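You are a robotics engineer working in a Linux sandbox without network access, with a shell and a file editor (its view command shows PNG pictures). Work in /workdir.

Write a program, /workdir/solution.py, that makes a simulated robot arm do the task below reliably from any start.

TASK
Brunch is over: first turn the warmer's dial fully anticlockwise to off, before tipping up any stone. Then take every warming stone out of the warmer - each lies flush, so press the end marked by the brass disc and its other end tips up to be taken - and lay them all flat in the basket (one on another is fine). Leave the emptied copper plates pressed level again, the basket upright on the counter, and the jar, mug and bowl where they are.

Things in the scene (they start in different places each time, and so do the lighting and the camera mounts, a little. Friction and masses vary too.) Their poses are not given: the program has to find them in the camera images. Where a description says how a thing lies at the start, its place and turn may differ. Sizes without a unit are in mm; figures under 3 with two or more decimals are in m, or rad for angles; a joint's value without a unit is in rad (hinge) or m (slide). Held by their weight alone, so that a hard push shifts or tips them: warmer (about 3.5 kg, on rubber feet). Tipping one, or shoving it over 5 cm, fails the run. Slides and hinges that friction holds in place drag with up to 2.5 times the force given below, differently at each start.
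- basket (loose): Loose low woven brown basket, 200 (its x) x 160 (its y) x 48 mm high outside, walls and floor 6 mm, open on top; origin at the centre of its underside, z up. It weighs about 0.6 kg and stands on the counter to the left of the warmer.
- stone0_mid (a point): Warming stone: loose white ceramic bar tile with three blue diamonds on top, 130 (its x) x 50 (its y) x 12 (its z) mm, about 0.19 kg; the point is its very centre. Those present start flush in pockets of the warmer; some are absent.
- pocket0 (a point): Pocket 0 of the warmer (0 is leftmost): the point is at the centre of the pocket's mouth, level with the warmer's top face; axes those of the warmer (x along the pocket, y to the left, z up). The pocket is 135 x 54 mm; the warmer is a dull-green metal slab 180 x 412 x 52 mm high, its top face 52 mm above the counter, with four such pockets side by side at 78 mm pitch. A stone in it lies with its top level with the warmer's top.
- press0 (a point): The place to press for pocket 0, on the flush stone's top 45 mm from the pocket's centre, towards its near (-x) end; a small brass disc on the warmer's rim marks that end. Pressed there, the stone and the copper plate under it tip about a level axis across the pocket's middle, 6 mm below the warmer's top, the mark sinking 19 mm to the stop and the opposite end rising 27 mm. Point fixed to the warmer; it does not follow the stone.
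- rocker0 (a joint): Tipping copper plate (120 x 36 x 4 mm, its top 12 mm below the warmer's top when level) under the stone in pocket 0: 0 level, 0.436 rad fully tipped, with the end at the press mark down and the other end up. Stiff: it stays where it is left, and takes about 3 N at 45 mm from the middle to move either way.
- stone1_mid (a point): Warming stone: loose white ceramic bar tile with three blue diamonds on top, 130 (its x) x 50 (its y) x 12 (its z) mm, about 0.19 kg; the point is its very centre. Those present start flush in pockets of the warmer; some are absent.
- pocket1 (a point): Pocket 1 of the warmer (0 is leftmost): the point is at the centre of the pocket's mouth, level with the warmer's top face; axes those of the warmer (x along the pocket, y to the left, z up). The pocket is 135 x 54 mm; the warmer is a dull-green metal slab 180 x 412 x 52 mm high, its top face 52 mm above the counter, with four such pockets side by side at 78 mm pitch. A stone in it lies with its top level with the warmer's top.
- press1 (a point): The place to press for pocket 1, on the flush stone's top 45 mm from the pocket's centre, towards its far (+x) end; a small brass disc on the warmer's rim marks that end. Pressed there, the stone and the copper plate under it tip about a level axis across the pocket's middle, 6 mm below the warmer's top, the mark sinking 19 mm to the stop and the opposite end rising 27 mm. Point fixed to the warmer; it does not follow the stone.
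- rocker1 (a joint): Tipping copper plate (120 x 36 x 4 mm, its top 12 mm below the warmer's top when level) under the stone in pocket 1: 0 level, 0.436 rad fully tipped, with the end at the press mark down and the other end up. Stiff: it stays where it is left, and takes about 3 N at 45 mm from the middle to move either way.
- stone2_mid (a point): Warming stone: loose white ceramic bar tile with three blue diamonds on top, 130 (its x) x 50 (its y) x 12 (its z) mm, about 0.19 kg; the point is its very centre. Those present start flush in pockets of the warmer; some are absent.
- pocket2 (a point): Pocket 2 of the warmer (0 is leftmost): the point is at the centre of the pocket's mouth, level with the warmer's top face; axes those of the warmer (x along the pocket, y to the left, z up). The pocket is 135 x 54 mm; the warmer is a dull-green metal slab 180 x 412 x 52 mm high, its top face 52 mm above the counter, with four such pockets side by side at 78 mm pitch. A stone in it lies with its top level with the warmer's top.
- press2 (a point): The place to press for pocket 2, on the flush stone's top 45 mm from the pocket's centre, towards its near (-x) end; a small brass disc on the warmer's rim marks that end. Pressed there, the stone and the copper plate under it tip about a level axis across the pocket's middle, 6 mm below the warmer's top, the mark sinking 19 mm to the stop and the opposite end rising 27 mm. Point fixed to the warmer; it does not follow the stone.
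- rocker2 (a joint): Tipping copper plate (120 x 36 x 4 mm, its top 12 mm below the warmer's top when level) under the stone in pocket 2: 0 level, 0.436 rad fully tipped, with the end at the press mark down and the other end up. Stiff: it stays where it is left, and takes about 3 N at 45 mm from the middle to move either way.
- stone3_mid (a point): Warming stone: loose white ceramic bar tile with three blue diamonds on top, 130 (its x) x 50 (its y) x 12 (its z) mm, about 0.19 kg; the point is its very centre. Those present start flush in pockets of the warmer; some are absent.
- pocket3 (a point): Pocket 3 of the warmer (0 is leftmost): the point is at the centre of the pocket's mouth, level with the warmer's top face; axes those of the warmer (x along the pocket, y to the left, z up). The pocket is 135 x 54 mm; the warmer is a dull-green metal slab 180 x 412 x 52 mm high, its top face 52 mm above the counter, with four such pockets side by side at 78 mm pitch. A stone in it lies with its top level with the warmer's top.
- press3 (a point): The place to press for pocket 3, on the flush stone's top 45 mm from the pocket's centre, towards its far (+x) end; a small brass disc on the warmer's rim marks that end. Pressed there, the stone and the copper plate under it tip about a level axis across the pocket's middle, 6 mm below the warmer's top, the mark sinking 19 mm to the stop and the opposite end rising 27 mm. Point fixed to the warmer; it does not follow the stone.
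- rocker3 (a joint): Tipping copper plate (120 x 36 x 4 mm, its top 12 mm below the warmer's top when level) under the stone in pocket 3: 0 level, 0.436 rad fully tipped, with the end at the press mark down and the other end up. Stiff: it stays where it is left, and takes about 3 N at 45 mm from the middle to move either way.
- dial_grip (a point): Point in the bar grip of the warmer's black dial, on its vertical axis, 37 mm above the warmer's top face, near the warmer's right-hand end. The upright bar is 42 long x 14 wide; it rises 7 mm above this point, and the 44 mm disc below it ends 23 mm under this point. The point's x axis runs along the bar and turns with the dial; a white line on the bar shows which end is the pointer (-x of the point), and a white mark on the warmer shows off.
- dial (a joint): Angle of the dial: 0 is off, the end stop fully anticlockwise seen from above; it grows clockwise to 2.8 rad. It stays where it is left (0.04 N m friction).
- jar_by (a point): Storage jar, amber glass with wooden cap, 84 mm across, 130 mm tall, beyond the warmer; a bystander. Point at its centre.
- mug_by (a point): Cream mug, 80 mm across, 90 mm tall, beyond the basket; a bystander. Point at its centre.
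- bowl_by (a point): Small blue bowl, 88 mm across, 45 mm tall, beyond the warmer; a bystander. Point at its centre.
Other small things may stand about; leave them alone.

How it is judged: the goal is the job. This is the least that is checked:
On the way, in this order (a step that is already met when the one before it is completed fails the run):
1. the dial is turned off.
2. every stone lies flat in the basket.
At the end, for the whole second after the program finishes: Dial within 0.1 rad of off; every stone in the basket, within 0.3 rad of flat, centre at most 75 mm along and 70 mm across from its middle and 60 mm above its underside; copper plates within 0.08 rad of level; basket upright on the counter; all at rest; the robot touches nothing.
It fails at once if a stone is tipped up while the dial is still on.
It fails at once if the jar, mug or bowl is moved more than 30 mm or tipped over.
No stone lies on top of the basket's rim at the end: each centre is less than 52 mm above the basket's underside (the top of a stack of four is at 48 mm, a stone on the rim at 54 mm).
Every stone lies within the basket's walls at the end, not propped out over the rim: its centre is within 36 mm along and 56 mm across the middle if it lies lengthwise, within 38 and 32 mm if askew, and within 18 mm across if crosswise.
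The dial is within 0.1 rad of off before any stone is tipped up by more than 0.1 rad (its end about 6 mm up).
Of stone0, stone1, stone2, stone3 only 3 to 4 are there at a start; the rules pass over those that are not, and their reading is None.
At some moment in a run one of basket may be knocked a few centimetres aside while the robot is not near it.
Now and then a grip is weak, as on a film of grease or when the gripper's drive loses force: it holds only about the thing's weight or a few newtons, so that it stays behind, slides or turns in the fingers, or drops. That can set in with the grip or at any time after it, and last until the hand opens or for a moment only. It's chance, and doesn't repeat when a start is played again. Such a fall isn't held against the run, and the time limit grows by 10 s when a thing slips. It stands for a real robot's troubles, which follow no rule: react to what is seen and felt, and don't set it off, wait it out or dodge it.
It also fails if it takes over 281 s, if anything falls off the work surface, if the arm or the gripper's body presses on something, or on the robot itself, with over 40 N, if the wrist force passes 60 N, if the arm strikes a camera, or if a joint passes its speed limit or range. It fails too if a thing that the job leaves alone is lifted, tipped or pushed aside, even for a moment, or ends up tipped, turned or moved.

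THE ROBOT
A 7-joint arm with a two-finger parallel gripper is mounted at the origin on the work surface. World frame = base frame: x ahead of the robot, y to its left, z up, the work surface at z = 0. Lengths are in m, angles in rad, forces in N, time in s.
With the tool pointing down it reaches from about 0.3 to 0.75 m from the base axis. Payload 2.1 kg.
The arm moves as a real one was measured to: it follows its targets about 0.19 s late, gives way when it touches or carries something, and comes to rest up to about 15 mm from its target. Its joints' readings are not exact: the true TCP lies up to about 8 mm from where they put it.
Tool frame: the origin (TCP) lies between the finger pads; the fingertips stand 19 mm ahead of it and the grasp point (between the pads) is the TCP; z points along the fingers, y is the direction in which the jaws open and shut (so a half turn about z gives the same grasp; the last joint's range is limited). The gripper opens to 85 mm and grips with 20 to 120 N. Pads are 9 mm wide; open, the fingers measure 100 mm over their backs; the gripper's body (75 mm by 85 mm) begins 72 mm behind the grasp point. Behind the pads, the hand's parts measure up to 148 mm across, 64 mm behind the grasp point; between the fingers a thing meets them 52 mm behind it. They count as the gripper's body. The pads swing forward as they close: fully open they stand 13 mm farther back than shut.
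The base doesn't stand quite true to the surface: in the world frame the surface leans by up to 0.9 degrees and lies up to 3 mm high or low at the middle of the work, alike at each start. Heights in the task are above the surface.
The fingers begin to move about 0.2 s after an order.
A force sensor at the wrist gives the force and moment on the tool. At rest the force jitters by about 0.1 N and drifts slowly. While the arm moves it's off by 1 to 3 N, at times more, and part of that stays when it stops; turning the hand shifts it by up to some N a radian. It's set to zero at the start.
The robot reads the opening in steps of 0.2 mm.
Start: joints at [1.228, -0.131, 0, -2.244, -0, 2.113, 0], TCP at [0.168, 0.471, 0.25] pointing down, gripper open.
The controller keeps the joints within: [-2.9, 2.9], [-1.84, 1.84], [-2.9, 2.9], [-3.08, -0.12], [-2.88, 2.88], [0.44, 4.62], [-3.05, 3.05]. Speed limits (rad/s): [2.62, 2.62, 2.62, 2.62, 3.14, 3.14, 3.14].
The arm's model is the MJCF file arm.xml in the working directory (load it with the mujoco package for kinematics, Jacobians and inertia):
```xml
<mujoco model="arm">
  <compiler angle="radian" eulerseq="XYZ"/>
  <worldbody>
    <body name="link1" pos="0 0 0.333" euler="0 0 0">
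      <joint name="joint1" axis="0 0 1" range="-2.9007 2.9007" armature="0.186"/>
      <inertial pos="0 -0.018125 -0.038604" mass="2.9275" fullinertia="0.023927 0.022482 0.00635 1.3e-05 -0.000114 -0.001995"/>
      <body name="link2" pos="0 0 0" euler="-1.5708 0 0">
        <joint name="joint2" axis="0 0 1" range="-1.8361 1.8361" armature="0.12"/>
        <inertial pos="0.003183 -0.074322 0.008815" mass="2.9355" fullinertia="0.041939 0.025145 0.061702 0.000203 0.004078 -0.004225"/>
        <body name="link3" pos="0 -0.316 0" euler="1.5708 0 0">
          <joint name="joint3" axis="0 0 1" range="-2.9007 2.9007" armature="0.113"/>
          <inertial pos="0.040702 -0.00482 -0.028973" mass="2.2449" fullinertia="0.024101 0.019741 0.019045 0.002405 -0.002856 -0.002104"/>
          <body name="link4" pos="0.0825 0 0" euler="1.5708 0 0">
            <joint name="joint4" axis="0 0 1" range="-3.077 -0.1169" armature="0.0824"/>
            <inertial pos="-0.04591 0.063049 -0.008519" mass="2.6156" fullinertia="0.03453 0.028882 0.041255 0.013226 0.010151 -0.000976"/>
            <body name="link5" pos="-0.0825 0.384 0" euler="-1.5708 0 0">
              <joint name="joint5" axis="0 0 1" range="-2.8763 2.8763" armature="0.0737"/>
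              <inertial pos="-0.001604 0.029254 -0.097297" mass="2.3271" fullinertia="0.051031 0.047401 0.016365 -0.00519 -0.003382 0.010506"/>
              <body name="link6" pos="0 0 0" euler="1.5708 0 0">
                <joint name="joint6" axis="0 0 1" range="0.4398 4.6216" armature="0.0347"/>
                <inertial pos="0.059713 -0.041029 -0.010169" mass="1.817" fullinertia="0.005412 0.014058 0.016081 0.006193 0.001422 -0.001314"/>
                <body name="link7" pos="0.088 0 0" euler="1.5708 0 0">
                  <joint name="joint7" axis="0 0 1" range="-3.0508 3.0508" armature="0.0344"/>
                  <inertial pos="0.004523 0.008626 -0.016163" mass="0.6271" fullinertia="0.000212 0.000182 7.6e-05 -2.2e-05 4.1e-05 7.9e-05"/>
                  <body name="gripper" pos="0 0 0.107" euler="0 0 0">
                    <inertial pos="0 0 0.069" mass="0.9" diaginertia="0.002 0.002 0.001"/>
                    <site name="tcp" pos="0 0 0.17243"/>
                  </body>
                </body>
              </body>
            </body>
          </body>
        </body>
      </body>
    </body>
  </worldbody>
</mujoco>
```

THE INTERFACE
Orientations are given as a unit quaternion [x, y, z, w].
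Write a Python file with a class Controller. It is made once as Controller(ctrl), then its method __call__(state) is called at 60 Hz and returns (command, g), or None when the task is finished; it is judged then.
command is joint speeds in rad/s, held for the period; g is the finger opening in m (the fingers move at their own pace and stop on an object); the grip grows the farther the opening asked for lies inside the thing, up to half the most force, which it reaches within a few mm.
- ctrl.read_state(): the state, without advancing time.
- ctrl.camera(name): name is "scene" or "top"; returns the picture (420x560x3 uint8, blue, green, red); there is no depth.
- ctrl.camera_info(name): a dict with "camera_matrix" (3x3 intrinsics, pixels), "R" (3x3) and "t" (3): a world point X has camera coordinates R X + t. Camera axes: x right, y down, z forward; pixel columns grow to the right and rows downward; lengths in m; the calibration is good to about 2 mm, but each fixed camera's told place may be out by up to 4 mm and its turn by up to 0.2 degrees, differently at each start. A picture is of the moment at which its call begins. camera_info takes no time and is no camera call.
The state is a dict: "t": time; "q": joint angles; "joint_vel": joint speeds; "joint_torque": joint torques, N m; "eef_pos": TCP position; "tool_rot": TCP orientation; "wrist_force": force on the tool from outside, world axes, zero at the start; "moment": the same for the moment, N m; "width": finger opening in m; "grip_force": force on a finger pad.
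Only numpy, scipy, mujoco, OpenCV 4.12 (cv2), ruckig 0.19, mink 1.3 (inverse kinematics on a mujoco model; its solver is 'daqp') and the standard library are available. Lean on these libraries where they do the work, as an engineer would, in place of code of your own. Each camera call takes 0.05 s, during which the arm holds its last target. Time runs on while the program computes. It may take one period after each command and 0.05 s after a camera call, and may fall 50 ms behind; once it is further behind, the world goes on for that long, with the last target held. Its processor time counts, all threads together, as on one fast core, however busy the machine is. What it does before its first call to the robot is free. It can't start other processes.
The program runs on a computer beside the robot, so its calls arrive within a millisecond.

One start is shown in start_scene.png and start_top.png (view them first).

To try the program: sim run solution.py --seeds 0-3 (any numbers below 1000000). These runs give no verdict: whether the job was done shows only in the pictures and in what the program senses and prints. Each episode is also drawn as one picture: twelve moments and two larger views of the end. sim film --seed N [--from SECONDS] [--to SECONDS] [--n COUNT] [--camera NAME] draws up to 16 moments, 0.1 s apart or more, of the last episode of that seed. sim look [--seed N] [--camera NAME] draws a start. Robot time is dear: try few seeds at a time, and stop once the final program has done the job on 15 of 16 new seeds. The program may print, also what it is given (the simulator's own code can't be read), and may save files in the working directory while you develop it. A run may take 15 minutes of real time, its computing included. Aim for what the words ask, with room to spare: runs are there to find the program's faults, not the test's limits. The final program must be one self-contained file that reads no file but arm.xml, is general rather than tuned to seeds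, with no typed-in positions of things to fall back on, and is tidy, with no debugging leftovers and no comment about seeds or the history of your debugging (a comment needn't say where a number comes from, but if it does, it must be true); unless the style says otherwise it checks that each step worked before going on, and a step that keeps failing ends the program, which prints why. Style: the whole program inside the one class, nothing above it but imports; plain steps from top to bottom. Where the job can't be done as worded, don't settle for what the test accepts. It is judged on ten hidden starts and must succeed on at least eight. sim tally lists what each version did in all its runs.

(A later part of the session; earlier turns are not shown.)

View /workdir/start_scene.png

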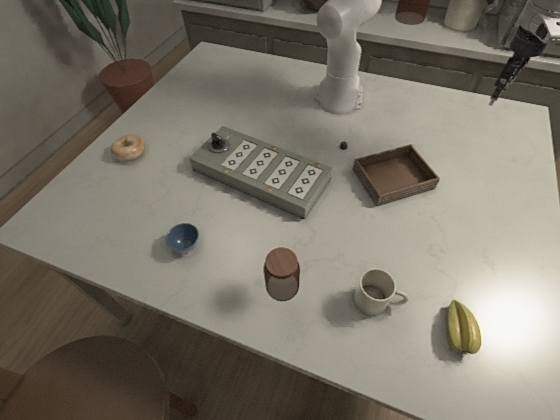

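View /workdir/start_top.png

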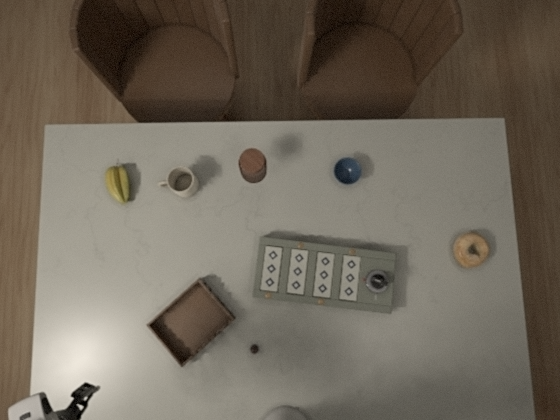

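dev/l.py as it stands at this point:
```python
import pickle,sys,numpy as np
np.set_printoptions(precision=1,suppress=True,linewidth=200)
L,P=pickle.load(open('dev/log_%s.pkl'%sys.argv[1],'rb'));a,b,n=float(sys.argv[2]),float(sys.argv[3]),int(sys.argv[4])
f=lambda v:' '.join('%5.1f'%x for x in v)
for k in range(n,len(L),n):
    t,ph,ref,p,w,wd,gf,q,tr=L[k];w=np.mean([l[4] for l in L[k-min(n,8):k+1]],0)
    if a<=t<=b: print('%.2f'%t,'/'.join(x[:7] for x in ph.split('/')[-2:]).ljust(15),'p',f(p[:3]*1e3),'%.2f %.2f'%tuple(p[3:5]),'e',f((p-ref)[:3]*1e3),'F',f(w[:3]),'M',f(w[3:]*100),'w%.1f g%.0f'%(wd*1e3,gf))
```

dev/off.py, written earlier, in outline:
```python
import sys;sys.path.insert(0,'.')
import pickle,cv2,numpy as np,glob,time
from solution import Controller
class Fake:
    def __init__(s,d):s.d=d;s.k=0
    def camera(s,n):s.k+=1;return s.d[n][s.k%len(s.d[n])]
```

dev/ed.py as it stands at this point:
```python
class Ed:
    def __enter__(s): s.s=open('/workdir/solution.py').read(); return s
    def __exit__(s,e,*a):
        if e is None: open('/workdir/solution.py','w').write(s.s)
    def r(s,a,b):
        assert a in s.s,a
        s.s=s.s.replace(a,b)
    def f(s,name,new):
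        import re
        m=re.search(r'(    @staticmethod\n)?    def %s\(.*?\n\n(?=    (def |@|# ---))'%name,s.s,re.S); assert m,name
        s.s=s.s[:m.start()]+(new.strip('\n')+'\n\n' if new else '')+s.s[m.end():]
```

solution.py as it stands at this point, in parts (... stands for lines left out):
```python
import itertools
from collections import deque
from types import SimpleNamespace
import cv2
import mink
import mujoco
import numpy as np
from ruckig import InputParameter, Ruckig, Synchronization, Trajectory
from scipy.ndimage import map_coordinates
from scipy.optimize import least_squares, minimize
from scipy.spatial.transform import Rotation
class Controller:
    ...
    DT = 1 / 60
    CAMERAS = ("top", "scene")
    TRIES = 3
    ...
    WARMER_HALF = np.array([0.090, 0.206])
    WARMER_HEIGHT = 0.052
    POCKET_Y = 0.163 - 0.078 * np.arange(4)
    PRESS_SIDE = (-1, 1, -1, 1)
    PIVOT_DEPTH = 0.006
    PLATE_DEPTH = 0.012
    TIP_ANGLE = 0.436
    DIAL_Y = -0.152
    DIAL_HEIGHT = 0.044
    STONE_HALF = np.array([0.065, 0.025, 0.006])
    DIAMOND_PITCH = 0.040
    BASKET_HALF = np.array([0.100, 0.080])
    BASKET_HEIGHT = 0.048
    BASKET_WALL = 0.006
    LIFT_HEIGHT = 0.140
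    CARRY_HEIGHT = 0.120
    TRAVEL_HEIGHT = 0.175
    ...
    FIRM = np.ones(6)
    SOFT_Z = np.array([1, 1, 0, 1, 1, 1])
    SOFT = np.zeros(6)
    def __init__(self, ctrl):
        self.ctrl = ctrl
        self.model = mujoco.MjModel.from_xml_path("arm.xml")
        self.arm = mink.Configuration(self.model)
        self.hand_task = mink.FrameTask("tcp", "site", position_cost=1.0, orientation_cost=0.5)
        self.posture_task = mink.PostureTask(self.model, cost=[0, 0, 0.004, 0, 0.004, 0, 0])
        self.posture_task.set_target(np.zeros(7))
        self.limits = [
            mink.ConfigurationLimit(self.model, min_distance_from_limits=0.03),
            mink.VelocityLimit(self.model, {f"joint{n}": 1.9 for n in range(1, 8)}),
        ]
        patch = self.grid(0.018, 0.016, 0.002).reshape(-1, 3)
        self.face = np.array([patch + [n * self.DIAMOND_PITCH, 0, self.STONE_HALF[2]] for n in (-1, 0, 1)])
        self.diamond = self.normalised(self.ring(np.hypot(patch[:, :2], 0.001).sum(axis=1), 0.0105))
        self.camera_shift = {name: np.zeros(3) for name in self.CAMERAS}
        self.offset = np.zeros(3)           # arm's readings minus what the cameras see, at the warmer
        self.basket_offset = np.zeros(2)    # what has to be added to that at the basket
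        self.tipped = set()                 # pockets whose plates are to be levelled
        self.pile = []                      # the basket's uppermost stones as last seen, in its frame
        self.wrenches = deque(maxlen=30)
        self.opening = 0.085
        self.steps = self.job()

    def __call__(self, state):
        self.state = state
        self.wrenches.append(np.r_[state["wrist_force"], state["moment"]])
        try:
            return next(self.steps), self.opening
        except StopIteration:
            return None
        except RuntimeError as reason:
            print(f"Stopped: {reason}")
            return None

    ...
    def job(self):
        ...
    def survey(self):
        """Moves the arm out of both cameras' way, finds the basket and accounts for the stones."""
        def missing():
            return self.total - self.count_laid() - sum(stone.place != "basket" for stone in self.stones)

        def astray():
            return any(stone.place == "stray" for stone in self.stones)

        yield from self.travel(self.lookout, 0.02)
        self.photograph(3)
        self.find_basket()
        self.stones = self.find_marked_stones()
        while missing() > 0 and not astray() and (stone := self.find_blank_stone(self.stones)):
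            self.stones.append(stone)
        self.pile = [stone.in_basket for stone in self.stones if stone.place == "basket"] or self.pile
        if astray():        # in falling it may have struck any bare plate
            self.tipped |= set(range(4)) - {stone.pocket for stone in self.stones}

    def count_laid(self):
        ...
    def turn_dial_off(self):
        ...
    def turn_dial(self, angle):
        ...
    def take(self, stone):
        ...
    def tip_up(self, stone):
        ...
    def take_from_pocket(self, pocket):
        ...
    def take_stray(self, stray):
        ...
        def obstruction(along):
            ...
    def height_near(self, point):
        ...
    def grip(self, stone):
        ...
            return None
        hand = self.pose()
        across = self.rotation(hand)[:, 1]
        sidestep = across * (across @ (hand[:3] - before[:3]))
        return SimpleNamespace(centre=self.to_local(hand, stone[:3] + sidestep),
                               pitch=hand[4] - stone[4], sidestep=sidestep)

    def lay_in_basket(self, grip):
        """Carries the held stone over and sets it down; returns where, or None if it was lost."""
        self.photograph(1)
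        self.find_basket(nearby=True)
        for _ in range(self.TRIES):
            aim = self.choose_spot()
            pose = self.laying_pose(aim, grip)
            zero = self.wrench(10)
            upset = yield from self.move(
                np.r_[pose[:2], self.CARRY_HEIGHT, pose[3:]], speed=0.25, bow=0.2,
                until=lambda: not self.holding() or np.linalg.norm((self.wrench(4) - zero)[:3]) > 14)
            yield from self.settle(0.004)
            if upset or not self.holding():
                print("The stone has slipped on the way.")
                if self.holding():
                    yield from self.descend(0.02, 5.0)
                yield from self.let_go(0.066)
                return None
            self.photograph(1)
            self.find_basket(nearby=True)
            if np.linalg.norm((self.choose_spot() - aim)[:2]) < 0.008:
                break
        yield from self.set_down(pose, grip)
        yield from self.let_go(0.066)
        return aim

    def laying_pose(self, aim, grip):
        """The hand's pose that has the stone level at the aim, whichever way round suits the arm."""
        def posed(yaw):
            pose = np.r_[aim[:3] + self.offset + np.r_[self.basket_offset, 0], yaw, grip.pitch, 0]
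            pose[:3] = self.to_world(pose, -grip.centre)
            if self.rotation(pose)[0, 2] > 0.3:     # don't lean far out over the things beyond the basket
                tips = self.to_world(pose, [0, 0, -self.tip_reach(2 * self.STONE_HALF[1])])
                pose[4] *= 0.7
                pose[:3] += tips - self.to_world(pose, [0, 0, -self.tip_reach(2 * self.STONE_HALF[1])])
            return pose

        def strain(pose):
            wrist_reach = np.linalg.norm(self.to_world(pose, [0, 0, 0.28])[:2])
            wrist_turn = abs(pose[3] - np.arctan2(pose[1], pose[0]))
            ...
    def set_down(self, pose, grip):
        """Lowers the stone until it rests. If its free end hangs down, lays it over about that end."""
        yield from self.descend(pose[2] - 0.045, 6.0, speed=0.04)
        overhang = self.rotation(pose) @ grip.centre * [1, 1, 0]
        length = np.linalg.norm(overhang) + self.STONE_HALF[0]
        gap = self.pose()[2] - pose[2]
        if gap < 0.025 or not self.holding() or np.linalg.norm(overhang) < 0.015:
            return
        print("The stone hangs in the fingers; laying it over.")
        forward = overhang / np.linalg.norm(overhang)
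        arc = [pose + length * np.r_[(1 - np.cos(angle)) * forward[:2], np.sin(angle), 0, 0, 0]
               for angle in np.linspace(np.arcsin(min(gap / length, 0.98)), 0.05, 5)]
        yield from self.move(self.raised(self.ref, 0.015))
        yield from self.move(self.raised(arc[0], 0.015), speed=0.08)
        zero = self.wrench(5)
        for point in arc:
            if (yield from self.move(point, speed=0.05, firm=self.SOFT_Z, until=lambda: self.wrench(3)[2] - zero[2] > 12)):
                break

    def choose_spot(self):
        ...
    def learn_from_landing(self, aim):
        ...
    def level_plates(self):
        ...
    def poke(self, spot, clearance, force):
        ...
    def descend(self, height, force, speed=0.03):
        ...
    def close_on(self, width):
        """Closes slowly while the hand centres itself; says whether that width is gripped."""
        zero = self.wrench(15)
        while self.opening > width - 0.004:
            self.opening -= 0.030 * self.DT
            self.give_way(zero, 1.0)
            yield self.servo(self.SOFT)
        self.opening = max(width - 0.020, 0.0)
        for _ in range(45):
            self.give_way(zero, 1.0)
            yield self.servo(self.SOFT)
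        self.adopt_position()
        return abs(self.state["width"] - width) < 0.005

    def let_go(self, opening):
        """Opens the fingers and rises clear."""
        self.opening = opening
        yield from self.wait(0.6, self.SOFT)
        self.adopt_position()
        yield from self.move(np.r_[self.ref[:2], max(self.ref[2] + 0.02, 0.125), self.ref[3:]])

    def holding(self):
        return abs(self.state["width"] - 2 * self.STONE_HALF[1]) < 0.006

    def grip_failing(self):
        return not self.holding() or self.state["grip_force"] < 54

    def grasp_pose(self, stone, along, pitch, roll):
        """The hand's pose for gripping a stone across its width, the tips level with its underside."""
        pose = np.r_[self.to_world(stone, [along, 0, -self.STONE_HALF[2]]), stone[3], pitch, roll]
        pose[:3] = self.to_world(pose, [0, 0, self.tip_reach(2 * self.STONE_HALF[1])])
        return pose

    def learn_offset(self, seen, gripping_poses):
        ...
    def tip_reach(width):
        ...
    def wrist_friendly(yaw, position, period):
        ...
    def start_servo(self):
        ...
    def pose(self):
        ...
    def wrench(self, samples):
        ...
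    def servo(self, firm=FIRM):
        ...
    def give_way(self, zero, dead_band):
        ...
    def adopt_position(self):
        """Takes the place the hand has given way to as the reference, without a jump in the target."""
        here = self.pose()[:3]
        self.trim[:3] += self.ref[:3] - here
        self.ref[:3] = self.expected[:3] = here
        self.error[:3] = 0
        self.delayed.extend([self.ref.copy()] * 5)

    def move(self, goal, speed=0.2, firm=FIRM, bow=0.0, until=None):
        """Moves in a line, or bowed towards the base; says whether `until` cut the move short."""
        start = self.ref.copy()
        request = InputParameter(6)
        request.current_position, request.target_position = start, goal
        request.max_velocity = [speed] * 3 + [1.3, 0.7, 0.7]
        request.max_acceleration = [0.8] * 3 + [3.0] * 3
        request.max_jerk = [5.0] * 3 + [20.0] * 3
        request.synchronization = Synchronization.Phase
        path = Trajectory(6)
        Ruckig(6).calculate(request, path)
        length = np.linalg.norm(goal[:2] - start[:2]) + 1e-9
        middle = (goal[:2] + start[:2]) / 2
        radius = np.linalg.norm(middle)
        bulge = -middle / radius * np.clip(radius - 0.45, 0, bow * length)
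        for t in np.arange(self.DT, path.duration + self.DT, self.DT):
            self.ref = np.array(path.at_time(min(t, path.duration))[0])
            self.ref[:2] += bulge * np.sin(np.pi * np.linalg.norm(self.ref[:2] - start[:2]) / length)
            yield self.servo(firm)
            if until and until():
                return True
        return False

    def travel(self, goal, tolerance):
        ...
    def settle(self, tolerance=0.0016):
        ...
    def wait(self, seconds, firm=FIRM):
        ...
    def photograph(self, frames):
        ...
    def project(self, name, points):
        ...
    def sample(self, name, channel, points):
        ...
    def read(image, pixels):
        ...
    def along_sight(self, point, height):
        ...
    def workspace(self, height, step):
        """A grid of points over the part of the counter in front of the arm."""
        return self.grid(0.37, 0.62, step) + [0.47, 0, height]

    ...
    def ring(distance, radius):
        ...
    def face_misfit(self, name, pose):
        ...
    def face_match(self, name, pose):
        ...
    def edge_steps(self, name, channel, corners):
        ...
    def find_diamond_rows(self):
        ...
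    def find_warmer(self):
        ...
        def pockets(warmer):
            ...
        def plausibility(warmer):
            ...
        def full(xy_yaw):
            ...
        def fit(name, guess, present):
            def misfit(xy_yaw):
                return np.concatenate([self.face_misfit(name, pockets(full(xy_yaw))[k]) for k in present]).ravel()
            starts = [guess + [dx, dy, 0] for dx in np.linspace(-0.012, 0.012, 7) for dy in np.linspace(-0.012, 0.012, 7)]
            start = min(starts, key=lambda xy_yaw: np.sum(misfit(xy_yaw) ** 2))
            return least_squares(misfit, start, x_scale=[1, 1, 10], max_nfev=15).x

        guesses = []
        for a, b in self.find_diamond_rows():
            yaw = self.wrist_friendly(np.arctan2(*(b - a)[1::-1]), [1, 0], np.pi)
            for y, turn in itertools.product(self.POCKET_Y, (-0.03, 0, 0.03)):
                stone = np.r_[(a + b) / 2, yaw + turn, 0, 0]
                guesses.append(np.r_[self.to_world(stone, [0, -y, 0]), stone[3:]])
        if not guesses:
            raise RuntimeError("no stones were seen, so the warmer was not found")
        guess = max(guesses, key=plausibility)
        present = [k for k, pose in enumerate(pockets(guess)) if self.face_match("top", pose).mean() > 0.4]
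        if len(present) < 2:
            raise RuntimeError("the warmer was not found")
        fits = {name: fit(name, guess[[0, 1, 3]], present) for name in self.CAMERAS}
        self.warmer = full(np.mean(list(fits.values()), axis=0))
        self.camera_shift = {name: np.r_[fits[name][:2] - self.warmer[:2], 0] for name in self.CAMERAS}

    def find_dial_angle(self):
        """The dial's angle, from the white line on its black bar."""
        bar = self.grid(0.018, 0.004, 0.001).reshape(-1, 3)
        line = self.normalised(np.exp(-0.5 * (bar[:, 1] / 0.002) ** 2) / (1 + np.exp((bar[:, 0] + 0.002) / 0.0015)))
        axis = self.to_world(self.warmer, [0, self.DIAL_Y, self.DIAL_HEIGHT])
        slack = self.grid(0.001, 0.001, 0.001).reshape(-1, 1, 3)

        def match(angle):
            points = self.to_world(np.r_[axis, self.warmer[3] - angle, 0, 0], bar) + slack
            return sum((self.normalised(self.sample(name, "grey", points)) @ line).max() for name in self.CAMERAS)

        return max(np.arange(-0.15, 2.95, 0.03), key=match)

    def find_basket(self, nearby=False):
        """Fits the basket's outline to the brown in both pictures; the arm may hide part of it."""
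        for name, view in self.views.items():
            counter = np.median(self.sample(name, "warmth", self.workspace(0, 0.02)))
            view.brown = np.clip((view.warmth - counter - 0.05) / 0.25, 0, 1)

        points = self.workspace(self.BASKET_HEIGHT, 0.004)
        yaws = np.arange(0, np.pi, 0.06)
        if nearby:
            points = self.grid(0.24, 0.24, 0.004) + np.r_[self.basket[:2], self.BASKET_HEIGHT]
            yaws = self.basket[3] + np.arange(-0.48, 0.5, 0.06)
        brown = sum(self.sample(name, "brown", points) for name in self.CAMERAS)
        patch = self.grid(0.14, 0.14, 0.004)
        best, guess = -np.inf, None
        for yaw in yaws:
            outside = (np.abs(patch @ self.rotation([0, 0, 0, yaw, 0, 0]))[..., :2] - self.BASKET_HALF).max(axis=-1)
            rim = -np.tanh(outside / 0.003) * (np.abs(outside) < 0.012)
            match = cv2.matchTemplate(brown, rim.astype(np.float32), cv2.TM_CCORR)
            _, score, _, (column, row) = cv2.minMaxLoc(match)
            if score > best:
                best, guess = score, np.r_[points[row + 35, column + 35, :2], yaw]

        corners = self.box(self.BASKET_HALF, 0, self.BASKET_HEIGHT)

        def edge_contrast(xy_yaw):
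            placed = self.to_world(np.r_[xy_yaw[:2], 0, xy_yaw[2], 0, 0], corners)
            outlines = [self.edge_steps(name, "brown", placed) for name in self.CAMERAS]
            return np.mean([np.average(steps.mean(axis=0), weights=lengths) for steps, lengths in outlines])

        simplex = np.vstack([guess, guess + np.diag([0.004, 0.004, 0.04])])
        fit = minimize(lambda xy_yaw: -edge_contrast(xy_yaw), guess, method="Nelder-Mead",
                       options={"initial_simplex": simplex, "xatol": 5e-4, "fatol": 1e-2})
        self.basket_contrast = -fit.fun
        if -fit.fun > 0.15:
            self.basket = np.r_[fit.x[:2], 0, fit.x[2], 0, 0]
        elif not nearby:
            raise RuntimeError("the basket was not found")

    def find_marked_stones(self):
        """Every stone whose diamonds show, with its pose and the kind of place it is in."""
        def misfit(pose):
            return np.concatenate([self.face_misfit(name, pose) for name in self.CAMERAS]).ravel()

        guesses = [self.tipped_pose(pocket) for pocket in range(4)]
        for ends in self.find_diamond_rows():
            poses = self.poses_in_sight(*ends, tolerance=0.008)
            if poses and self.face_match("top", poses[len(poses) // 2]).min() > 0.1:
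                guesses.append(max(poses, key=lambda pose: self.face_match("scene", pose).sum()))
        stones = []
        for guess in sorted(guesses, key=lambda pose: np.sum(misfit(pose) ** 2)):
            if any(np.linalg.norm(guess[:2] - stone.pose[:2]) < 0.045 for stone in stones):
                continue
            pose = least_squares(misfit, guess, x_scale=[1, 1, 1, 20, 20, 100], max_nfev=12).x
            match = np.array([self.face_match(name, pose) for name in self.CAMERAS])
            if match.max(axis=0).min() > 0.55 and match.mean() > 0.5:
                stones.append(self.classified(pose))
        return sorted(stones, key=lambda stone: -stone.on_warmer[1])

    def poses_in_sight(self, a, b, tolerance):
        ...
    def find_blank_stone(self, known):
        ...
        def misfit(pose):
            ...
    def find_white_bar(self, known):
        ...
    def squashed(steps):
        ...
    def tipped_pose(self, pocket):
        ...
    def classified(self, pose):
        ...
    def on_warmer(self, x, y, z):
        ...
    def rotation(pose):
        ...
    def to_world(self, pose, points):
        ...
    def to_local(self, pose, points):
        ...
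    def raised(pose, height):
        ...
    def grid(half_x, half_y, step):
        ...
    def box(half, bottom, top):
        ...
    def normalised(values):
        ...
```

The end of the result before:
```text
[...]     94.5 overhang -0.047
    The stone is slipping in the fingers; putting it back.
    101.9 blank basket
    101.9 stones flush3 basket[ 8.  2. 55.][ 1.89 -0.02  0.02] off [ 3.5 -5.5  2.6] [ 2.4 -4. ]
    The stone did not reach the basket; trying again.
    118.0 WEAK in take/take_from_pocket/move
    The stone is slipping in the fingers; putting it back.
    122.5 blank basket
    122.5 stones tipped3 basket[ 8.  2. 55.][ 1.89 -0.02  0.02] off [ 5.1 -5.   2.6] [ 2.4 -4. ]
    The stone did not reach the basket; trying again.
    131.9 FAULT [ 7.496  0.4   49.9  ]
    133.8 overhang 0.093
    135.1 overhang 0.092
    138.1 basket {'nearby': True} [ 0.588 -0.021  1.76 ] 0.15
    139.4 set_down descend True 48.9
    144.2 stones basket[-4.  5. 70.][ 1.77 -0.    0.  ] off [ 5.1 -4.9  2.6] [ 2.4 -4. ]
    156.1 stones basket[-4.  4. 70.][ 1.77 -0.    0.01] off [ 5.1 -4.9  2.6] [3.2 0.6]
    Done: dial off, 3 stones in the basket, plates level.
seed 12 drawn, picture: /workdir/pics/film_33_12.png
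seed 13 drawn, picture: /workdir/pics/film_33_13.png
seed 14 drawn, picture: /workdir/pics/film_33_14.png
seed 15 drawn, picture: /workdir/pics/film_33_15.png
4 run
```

```bash
cd /workdir; cp dev/log_* dev/old/; python dev/l.py 577_062 34 38.5 9; python - <<'E'
import sys;sys.path.insert(0,'.');sys.path.insert(0,'dev')
from off import *
L,P=pickle.load(open('dev/log_577_062.pkl','rb'))
for t,ph,d in P[:5]:
    if 'lay' not in ph: c=Controller(Fake(d));c.photograph(1);c.find_warmer();print(t,c.warmer)
L,P=pickle.load(open('dev/log_617_103.pkl','rb'))
c=Controller(Fake(P[0][2]));c.photograph(1);c.find_warmer();o=[]
for t,ph,d in P[:6]:
    c.ctrl=Fake(d);c.photograph(1);c.find_basket();print(t,ph,c.basket,c.basket_contrast)
    if t<1 or 43<t<44:o.append(np.hstack([d['top'][0],np.uint8(c.views['top'].brown*255)[...,None].repeat(3,2),np.uint8(c.views['scene'].brown*255)[...,None].repeat(3,2)]))
cv2.imwrite('dev/z.png',np.vstack(o))
E
```

View /workdir/dev/z.png

```text
34.14 take_fr/wait    p 635.7  95.8 141.0 -0.03 -0.00 e   1.6   1.4   1.0 F   0.5   0.9  -1.7 M   0.9 -13.5   1.2 w47.1 g62
34.29 take_fr/wait    p 634.6  95.6 147.1 -0.03 -0.00 e   0.5   1.2   7.1 F   0.2   0.5  -0.2 M  -0.5  -4.9   2.3 w49.9 g4
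34.44 take_fr/wait    p 634.4  95.1 146.7 -0.03 -0.00 e   0.3   0.7   6.7 F   0.2   0.6  -0.3 M   5.1 -12.7   0.2 w49.9 g4
34.59 take_fr/wait    p 633.7  94.6 144.8 -0.03 0.00 e  -0.4   0.2   4.8 F   0.4   0.3  -0.5 M  -7.2 -15.0   2.1 w47.1 g64
34.84 lay_in_/move    p 631.2  93.5 138.2 -0.03 0.01 e  -2.6  -1.1  -1.7 F   0.3   0.1  -1.6 M  -4.6  -9.2   1.7 w47.1 g64
34.99 lay_in_/move    p 631.0  93.5 137.7 -0.03 0.01 e   2.0  -5.6  -1.7 F  -0.0   0.5  -1.6 M   2.1 -12.0   1.0 w47.1 g64
35.14 lay_in_/move    p 630.9  94.1 137.7 -0.05 0.01 e  13.3 -16.0  -0.4 F  -0.0  -0.5  -1.5 M -28.8 -11.1   8.0 w47.1 g64
35.29 lay_in_/move    p 627.4  90.6 136.5 -0.13 0.03 e  26.3 -36.9   0.6 F   0.6  -8.7  -0.5 M -321.3 -33.0  73.7 w47.1 g65
35.44 lay_in_/settle  p 617.4  87.5 134.6 -0.28 0.05 e  20.0 -44.5  -0.8 F   2.4 -17.1   0.7 M -601.5 -78.3 136.7 w47.1 g66
35.59 lay_in_/settle  p 608.3  97.2 133.6 -0.37 0.06 e  10.9 -34.7  -1.8 F   2.6 -15.0  -0.0 M -566.2 -93.7 127.3 w47.1 g66
35.74 lay_in_/settle  p 601.7 111.2 132.6 -0.40 0.08 e   4.4 -20.7  -2.8 F   2.1 -12.5  -1.7 M -465.8 -113.9  99.5 w47.1 g66
35.89 lay_in_/settle  p 597.5 119.0 131.8 -0.41 0.10 e   0.2 -12.9  -3.6 F   2.2 -10.6  -2.4 M -406.5 -101.5  88.0 w47.1 g66
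36.04 lay_in_/settle  p 596.4 120.1 132.6 -0.41 0.10 e  -0.9 -11.8  -2.8 F   1.9 -11.0  -2.9 M -438.5 -106.5  96.3 w47.1 g66
36.19 lay_in_/settle  p 595.7 120.7 133.4 -0.41 0.10 e  -1.7 -11.2  -2.0 F   2.0 -12.3  -2.7 M -479.7 -101.2 107.5 w47.1 g66
36.34 lay_in_/settle  p 595.2 121.3 134.2 -0.41 0.10 e  -2.1 -10.6  -1.2 F   1.8 -12.5  -2.5 M -494.2 -90.7 112.5 w47.1 g66
36.49 lay_in_/settle  p 594.6 121.8 135.2 -0.41 0.10 e  -2.8 -10.1  -0.2 F   1.1 -12.5  -2.6 M -493.8 -75.3 115.8 w47.1 g66
36.64 lay_in_/settle  p 594.6 121.7 135.2 -0.41 0.10 e  -2.8 -10.2  -0.2 F   1.2 -12.7  -3.0 M -498.1 -79.2 115.9 w47.1 g66
36.79 lay_in_/settle  p 594.6 121.7 135.2 -0.41 0.10 e  -2.8 -10.2  -0.2 F   1.1 -12.7  -3.2 M -499.9 -75.3 116.3 w47.1 g66
36.94 lay_in_/settle  p 594.6 121.7 135.3 -0.41 0.10 e  -2.8 -10.2  -0.2 F   1.0 -12.7  -3.3 M -501.7 -72.6 118.1 w47.1 g66
37.09 lay_in_/settle  p 594.6 121.7 135.3 -0.41 0.10 e  -2.8 -10.2  -0.2 F   1.0 -12.8  -3.2 M -504.2 -71.4 118.5 w47.1 g66
37.24 lay_in_/settle  p 594.6 121.7 135.2 -0.41 0.10 e  -2.8 -10.2  -0.2 F   0.9 -12.8  -3.4 M -505.4 -70.8 119.3 w47.1 g66
37.39 descend/move    p 594.6 121.7 135.2 -0.41 0.10 e  -2.8 -10.2   0.1 F   0.9 -12.9  -3.4 M -506.0 -70.6 118.6 w47.1 g66
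37.54 descend/move    p 594.6 121.7 135.3 -0.41 0.10 e  -2.7 -10.2   4.0 F   0.8 -12.9  -3.4 M -508.9 -66.2 120.8 w47.1 g66
37.69 descend/move    p 594.6 121.7 135.3 -0.41 0.10 e  -2.7 -10.2   8.5 F   0.7 -13.0  -3.4 M -511.0 -66.3 121.1 w47.1 g66
37.84 descend/move    p 595.1 121.5 134.4 -0.41 0.10 e  -2.2 -10.4  12.2 F   1.3 -13.4  -1.9 M -510.9 -77.2 118.9 w47.1 g66
37.99 descend/move    p 596.2 121.0 131.7 -0.41 0.10 e  -1.2 -10.9  14.0 F   1.0 -13.4   0.4 M -495.6 -44.1 122.7 w47.1 g66
38.14 let_go/wait     p 596.9 121.1 126.1 -0.40 0.10 e  -0.4 -10.8  -2.6 F   0.6 -13.7   2.5 M -510.0 -18.7 132.2 w47.1 g66
38.29 let_go/wait     p 597.4 121.2 125.6 -0.40 0.10 e   0.0 -10.7  -3.1 F  -0.7 -13.5   3.2 M -497.0  37.2 137.4 w48.6 g33
38.44 let_go/wait     p 595.6 143.5 127.5 -0.40 0.11 e  -1.8  11.5  -1.3 F   0.5   0.0   0.1 M -16.1 -22.3   2.3 w66.0 g0
0.0 [ 0.578 -0.063  0.052 -0.026  0.     0.   ]
19.15 [ 0.578 -0.063  0.052 -0.026  0.     0.   ]
41.7917 [ 0.569 -0.014  0.052 -0.006  0.     0.   ]
55.0833 [ 0.569 -0.014  0.052 -0.007  0.     0.   ]
0.0  [0.518 0.463 0.    0.729 0.    0.   ] 0.3437535071789037
18.1917 turn_dial_off/survey [0.518 0.463 0.    0.73  0.    0.   ] 0.36266163490278347
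33.525 lay_in_basket [0.451 0.451 0.    0.725 0.    0.   ] 0.3833764709021398
37.0083 lay_in_basket [0.454 0.455 0.    0.742 0.    0.   ] 0.3095414646861122
43.6417 survey [ 0.585 -0.021  0.     1.796  0.     0.   ] 0.22950942883211806
54.6583 lay_in_basket [ 0.585 -0.021  0.     1.795  0.     0.   ] 0.22588416108782178
```

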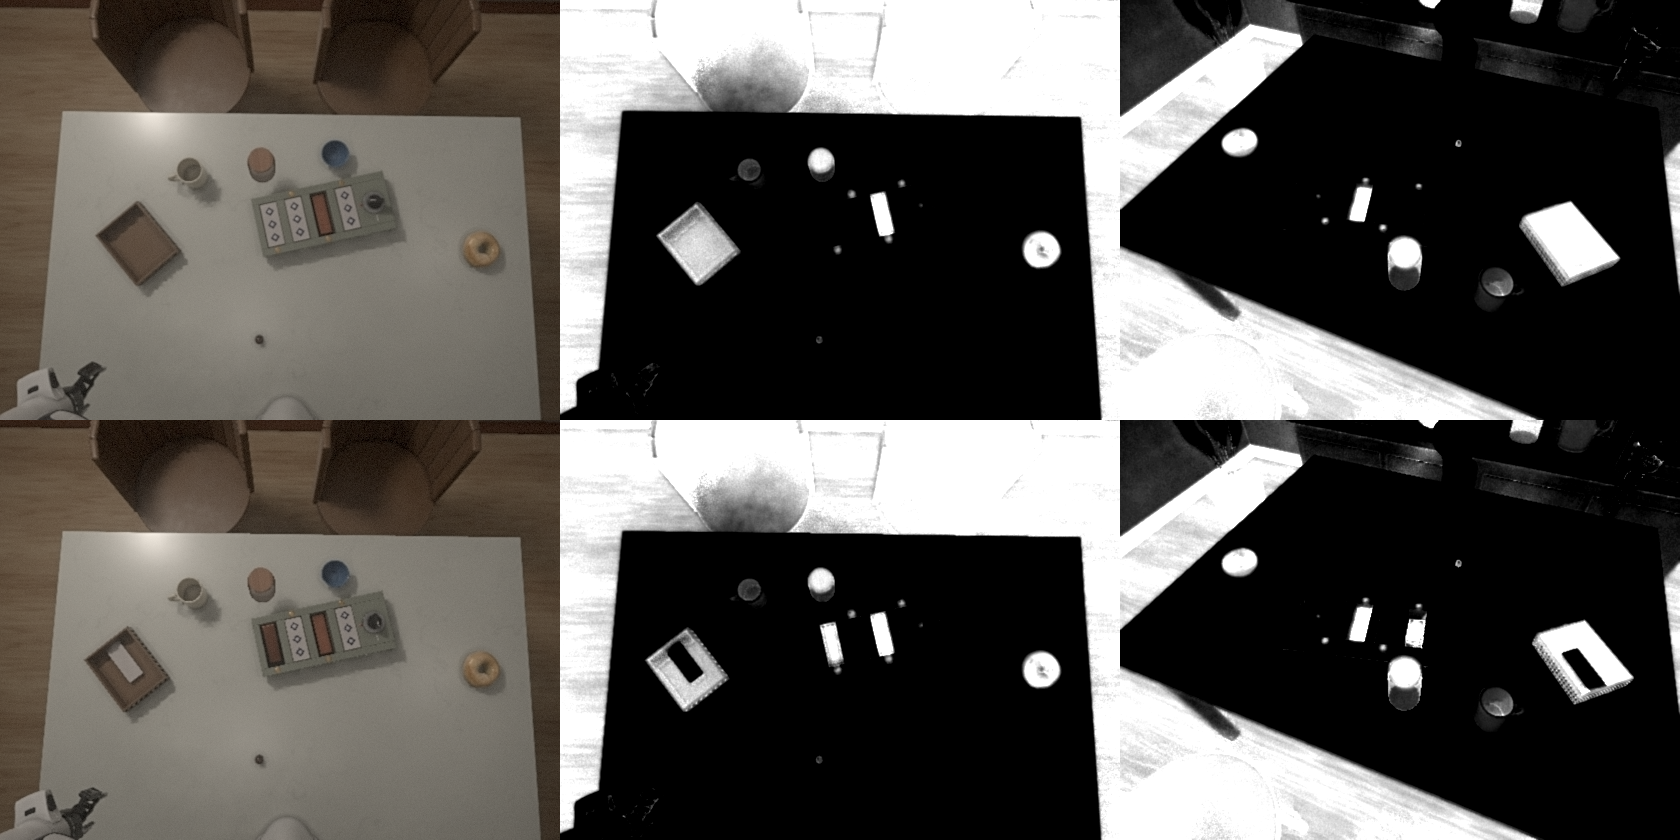

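```bash
cd /workdir/dev; python - <<'E'
from ed import Ed
with Ed() as e:
    e.r('''        try:
            return next''','''        self.least_grip = min(self.least_grip, state["grip_force"])
        try:
            return next''')
    e.r('''        self.opening = 0.085
''','''        self.least_grip = 0.0               # the lowest pad force since the fingers last closed
        self.opening = 0.085
''')
    e.r('''        self.adopt_position()
        return abs(''','''        self.adopt_position()
        self.least_grip = self.state["grip_force"]
        return abs(''')
    e.r('self.state["grip_force"] < 54','self.least_grip < 54')
    e.f('lay_in_basket','''
    def lay_in_basket(self, grip):
        """Carries the held stone over and sets it down; returns where, or None if it was lost."""
        self.photograph(1)
        self.find_basket(nearby=True)
        for _ in range(self.TRIES):
            aim = self.choose_spot()
            pose = self.laying_pose(aim, grip)
            over = np.r_[pose[:2], self.CARRY_HEIGHT, pose[3:]]
            zero = self.wrench(10)
            if (yield from self.move(over, 0.18, bow=0.2, until=lambda: self.grip_failing() or self.snagged(zero))):
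                print("The stone has slipped or caught on the way; putting it down.")
                yield from self.halt(zero)
                yield from self.put_down(grip)
                return None
            yield from self.settle(0.004)
            self.photograph(1)
            self.find_basket(nearby=True)
            if np.linalg.norm((self.choose_spot() - aim)[:2]) < 0.008:
                break
        if self.holding():
            yield from self.set_down(pose, grip)
        yield from self.let_go(0.066)
        return aim

    def put_down(self, grip):
        """Lowers a slipping stone where it is, drawing back so that it comes to lie face up."""
        if self.holding():
            yield from self.descend(0.02, 4.0, speed=0.05)
            zero = self.wrench(5)
            back = -self.to_world(self.ref, grip.centre)[:2] + self.ref[:2]
            yield from self.move(self.ref + np.r_[0.7 * back, -0.01, 0, 0, 0], 0.04, self.SOFT_Z,
                                 until=lambda: self.snagged(zero))
        yield from self.let_go(0.066)
''')
    e.r('''            back = -self.to_world(self.ref, grip.centre)[:2] + self.ref[:2]
''','''            back = -(self.rotation(self.ref) @ grip.centre)[:2]
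''')
    e.r('''        yield from self.move(self.raised(arc[0], 0.015), speed=0.08)
        zero = self.wrench(5)
        for point in arc:
            if (yield from self.move(point, speed=0.05, firm=self.SOFT_Z, until=lambda: self.wrench(3)[2] - zero[2] > 12)):
                break
''','''        yield from self.wait(0.5)
        zero = self.wrench(5)
        for point in [self.raised(arc[0], 0.015)] + arc:
            if (yield from self.move(point, 0.05, self.SOFT_Z,
                                     until=lambda: np.linalg.norm((self.wrench(3) - zero)[:3]) > 10)):
                break
''')
    e.r('''    def grasp_pose(''','''    def snagged(self, zero):
        """Whether a sideways force has come on suddenly, or has grown large."""
        now = self.wrench(4)[:2]
        return np.linalg.norm(now - self.wrench(30)[:2]) > 4.5 or np.linalg.norm(now - zero[:2]) > 11

    def grasp_pose(''')
    e.r('''    def move(self''','''    def halt(self, zero):
        """Stops short: calls the target back to where the hand is and lets any strain ease."""
        self.ref = self.pose()
        self.expected = self.ref.copy()
        self.delayed.extend([self.ref.copy()] * 5)
        self.trim[:] = self.error[:] = 0
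        for _ in range(45):
            self.give_way(zero, 5.0)
            yield self.servo(self.SOFT)
        self.adopt_position()

    def move(self''')
    e.r('self.grid(0.37, 0.62, step) + [0.47, 0, height]','self.grid(0.42, 0.66, step) + [0.46, 0.12, height]')
    e.r('''        patch = self.grid(0.14, 0.14, 0.004)
''','''        brown[np.all(np.abs(self.to_local(self.warmer, points))[..., :2] < self.WARMER_HALF, axis=-1)] = 0
        patch = self.grid(0.14, 0.14, 0.004)
''')
    e.r('if -fit.fun > 0.15','if -fit.fun > (0.15 if nearby else 0.25)')
    e.r('''for name in self.CAMERAS}

    def find_dial_angle''','''for name in self.CAMERAS}
        self.frame_look = self.normalised(self.sample("top", "grey", self.to_world(self.warmer, self.warmer_frame)))

    def follow_warmer(self):
        """Finds the warmer again by the look of its frame, in case it has been nudged."""
        def misfit(change, shifts=0):
            points = self.to_world(self.warmer + np.r_[change[:2], 0, change[2], 0, 0], self.warmer_frame)
            return self.normalised(self.sample("top", "grey", points + shifts)) - self.frame_look

        shifts = self.grid(0.048, 0.048, 0.008).reshape(-1, 1, 3)
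        turns = np.linspace(-0.16, 0.16, 9)
        costs = np.array([np.abs(misfit([0, 0, turn], shifts)).sum(axis=1) for turn in turns])
        turn, shift = np.unravel_index(np.argmin(costs), costs.shape)
        change = least_squares(misfit, np.r_[shifts[shift, 0, :2], turns[turn]], x_scale=[1, 1, 6],
                               loss="soft_l1", f_scale=0.005, max_nfev=20).x
        self.change = change
        if np.linalg.norm(change * [1, 1, 0.15]) > 0.002:
            self.warmer = self.warmer + np.r_[change[:2], 0, change[2], 0, 0]

    def find_dial_angle''')
    e.r('''        self.camera_shift = {name: np.zeros(3)''','''        around = self.grid(0.102, 0.216, 0.006).reshape(-1, 3)
        self.warmer_frame = around[(np.abs(around[:, 0]) > 0.074) | (np.abs(around[:, 1]) > 0.196)]
        self.camera_shift = {name: np.zeros(3)''')
    e.r('''        self.photograph(3)
''','''        self.photograph(3)
        self.follow_warmer()
''')
    e.r('''        guesses = [self.tipped_pose(pocket)''','''        def is_new(pose):
            diamonds = self.to_world(pose, self.face.mean(axis=1))[:, None, :2]
            return all(np.linalg.norm(diamonds - self.to_world(stone.pose, self.face.mean(axis=1))[:, :2], axis=-1).min() > 0.018
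                       for stone in stones)

        guesses = [self.tipped_pose(pocket)''')
    e.r('if any(np.linalg.norm(guess[:2] - stone.pose[:2]) < 0.045 for stone in stones):','if not is_new(guess):')
    e.r('match.mean() > 0.5:','match.mean() > 0.5 and is_new(pose):')
E
cat > off4.py <<'E'
import sys;sys.path.insert(0,'.');sys.path.insert(0,'dev')
from off import *
import itertools
for f in sys.argv[1:]:
    L,P=pickle.load(open(f,'rb'));print(f)
    c=Controller(Fake(P[0][2]));c.photograph(1);c.find_warmer()
    for t,ph,d in P[1:]:
        if 'lay' in ph: continue
        c.ctrl=Fake(d);c.photograph(1);T=time.time();c.follow_warmer();c.find_basket();S=c.find_marked_stones();T=time.time()-T
        print('  %.0f %.1fs'%(t,T),(c.change*1e3).round(1),c.basket[:2],'%.2f'%c.basket_contrast,*[s.place[0]+str(s.pocket) if s.pocket is not None else s.place+'%.0f'%(s.pose[2]*1e3) for s in S])
    W=np.array([l[4][:2] for l in L]);o=[]
    for k,g in itertools.groupby(enumerate(L),key=lambda x:x[1][1]):
        if k=='lay_in_basket/move':
            ii=[i for i,_ in g];o.append('%.1f/%.1f'%(max(np.linalg.norm(W[i-3:i+1].mean(0)-W[i-29:i+1].mean(0)) for i in ii),max(np.linalg.norm(W[i-3:i+1].mean(0)-W[ii[0]-10:ii[0]].mean(0)) for i in ii)))
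    print('  carry',*o)
E
cd ..; export OMP_NUM_THREADS=1; ls dev/old/log* | xargs -P4 -I{} sh -c 'python dev/off4.py {} > {}.txt 2>&1'; cat dev/old/*.txt ; rm dev/old/*.txt
```

```text
dev/old/log_472_174.pkl
  18 0.4s [-0.   0.1 -0.1] [0.487 0.263] 0.43 f1 f2 f3
  42 0.5s [-0.1  0.3 -0.7] [0.508 0.298] 0.42 stray51 f2 f3
  62 0.5s [-0.   0.2  0.2] [0.508 0.298] 0.41 basket12 f2 f3
  95 0.4s [-0.1  0.1  0.1] [0.508 0.298] 0.41 basket24 f3
  128 0.4s [-0.1  0.   0. ] [0.508 0.298] 0.39 basket36
  140 0.4s [-0.1  0.2 -0.4] [0.508 0.298] 0.40 basket36
  carry 2.2/2.3 3.0/3.1 2.3/2.4
dev/old/log_479_068.pkl
  18 0.7s [0.3 0.3 0.6] [0.358 0.4  ] 0.36 f0 f1 f2
  45 0.5s [-0.1 -0.2  2.7] [0.358 0.4  ] 0.36 basket13 f1 f2
  77 0.4s [-0.1  0.1  1.5] [0.358 0.4  ] 0.36 basket25 f2
  107 0.3s [-0.1 -0.1  1.3] [0.358 0.4  ] 0.35 stray47
  120 0.3s [ 0.  -0.3  0.3] [0.358 0.4  ] 0.35 stray47
  131 0.3s [0.2 0.1 0.7] [0.358 0.4  ] 0.35 stray47
  carry 2.3/2.4 2.3/2.8 1.8/2.7
dev/old/log_503_073.pkl
  18 0.4s [ 0.  -0.1  0.2] [0.382 0.403] 0.55 f0 f2 f3
  41 0.5s [-6.6  6.  32.7] [0.369 0.434] 0.53 stray8 f2 f3
  55 0.5s [ 0.3  0.1 -1. ] [0.369 0.434] 0.53 stray7 f2 f3
  74 0.5s [ 0.1 -0.5 -1.7] [0.369 0.434] 0.53 basket14 f2 f3
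  107 0.4s [0.1 0.2 0.2] [0.369 0.434] 0.53 basket25 f3
  138 0.3s [ 0.2  0.2 -0.9] [0.369 0.434] 0.53 basket38
  149 0.3s [ 0.1  0.1 -0.5] [0.369 0.434] 0.53 basket38
  carry 8.7/10.8 2.1/2.5 2.6/2.3 2.6/3.0
dev/old/log_536_113.pkl
  18 0.4s [0.2 0.1 0.2] [0.383 0.432] 0.34 f0 f1 f2
  40 0.4s [0.1 0.2 0.2] [0.383 0.433] 0.33 f1 f2
  72 0.4s [0.1 0.3 0.1] [0.406 0.481] 0.32 basket27 f2
  103 0.4s [ 0.   0.2 -0.1] [0.406 0.481] 0.29 stray48
  120 0.3s [0.1 0.3 0.3] [0.406 0.481] 0.32 basket39
  131 0.3s [ 0.1  0.2 -0.3] [0.406 0.481] 0.32 basket39
  carry 2.3/2.7 2.7/2.5 1.9/2.3 1.1/1.6
dev/old/log_557_149.pkl
  18 0.5s [0.1 0.1 0.1] [0.571 0.227] 0.50 f0 f1 f3
  44 0.4s [ 0.1  0.1 -0.9] [0.63  0.212] 0.42 basket14 f1 f3
  69 0.4s [ 0.  -0.  -0.6] [0.63  0.212] 0.42 basket14 t1 f3
  carry 1.5/1.7
dev/old/log_577_062.pkl
  19 0.6s [ 0.   0.2 -0.5] [0.594 0.351] 0.49 f0 f1 f2 f3
  42 0.6s [-8.4 48.3  1.5] [0.594 0.351] 0.49 t0 f1 f2 f3
  55 0.5s [-0.   0.1  0.3] [0.594 0.351] 0.49 t0 f1 f2 f3
  69 0.5s [ 0.1 -0.3 -0.8] [0.594 0.351] 0.49 t0 f1 f2 f3
  89 0.5s [-0.   0.1  1. ] [0.594 0.351] 0.49 basket13 f1 f2 f3
  101 0.5s [-0.2 -0.5  0.9] [0.594 0.351] 0.49 basket13 f1 f2 f3
  114 0.5s [-0.   0.  -0.2] [0.594 0.351] 0.49 basket13 f1 f2 f3
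  127 0.5s [-0.1 -0.3 -0.6] [0.594 0.351] 0.49 basket13 f1 f2 f3
  140 0.5s [-0.  0.  0.] [0.594 0.351] 0.50 basket13 f1 f2 f3
  carry 10.1/13.8 2.1/2.7
dev/old/log_586_192.pkl
  18 0.5s [0.  0.2 0.2] [0.515 0.406] 0.52 f0 f1 f2 f3
  41 0.5s [0.1 0.2 0.5] [0.515 0.406] 0.50 basket16 f1 f2 f3
  74 0.4s [-0.   0.3 -0.2] [0.492 0.382] 0.51 basket28 f2 f3
  103 0.4s [ 0.4 -0.2 -1.7] [0.492 0.382] 0.52 basket27 f3
  138 0.3s [ 0.3  0.  -2.3] [0.492 0.382] 0.51 basket40
  150 0.3s [ 0.3 -0.2 -2.2] [0.492 0.382] 0.52 basket40
  carry 2.4/2.8 2.1/3.1 2.2/2.3 2.1/3.2
dev/old/log_617_103.pkl
  18 0.4s [0.1 0.1 0.5] [0.518 0.463] 0.36 f0 f1 f3
  44 0.3s [0.1 0.1 0.4] [0.5   0.496] 0.37 f1 f3
  64 0.3s [-0.1  0.1  1. ] [0.501 0.497] 0.38 f3
  102 0.4s [0.1 0.2 0.8] [0.501 0.497] 0.38 f3
  123 0.3s [0.1 0.1 0.4] [0.501 0.497] 0.38 t3
  144 0.4s [-0.1  0.2 -0.3] [0.501 0.497] 0.38 stray70
  156 0.3s [0.  0.1 0.5] [0.501 0.497] 0.38 stray70
  carry 2.5/2.5 2.6/2.6 4.0/3.5
dev/old/log_621_023.pkl
  18 0.5s [-0.1  0.1 -0.9] [0.416 0.309] 0.44 f1 f2 f3
  43 0.5s [ 0.   0.2 -0.5] [0.418 0.31 ] 0.43 basket12 f2 f3
  74 0.5s [-0.1  0.1 -1.4] [0.428 0.285] 0.44 basket24 f3
  105 0.6s [ 0.   0.2 -0.3] [0.428 0.285] 0.44 basket36
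  117 0.4s [ 0.   0.1 -0.6] [0.428 0.285] 0.43 basket36
  carry 3.5/3.6 3.1/4.0 2.5/2.6
dev/old/log_635_111.pkl
  18 0.6s [ 0.   0.  -0.2] [0.287 0.307] 0.36 f0 f1 f3
  37 0.5s [ 0.  -0.1 -0.3] [0.287 0.307] 0.36 t0 f1 f3
  carry
dev/old/log_641_145.pkl
  19 0.5s [-0.1 -0.2  0.5] [0.393 0.271] 0.44 f0 f1 f2
  42 0.5s [-0.   0.1  0.7] [0.406 0.226] 0.38 stray36 f1 f2
  59 0.5s [0.  0.2 0.4] [0.407 0.227] 0.43 basket14 f1 f2
  102 0.4s [0.1 0.2 0.8] [0.407 0.227] 0.42 basket26 f2
  133 0.4s [0.1 0.1 0.5] [0.407 0.226] 0.41 basket38
  145 0.4s [0. 0. 0.] [0.407 0.226] 0.41 basket38
  carry 2.9/2.9 1.2/1.4 3.5/3.7 3.8/3.3
```

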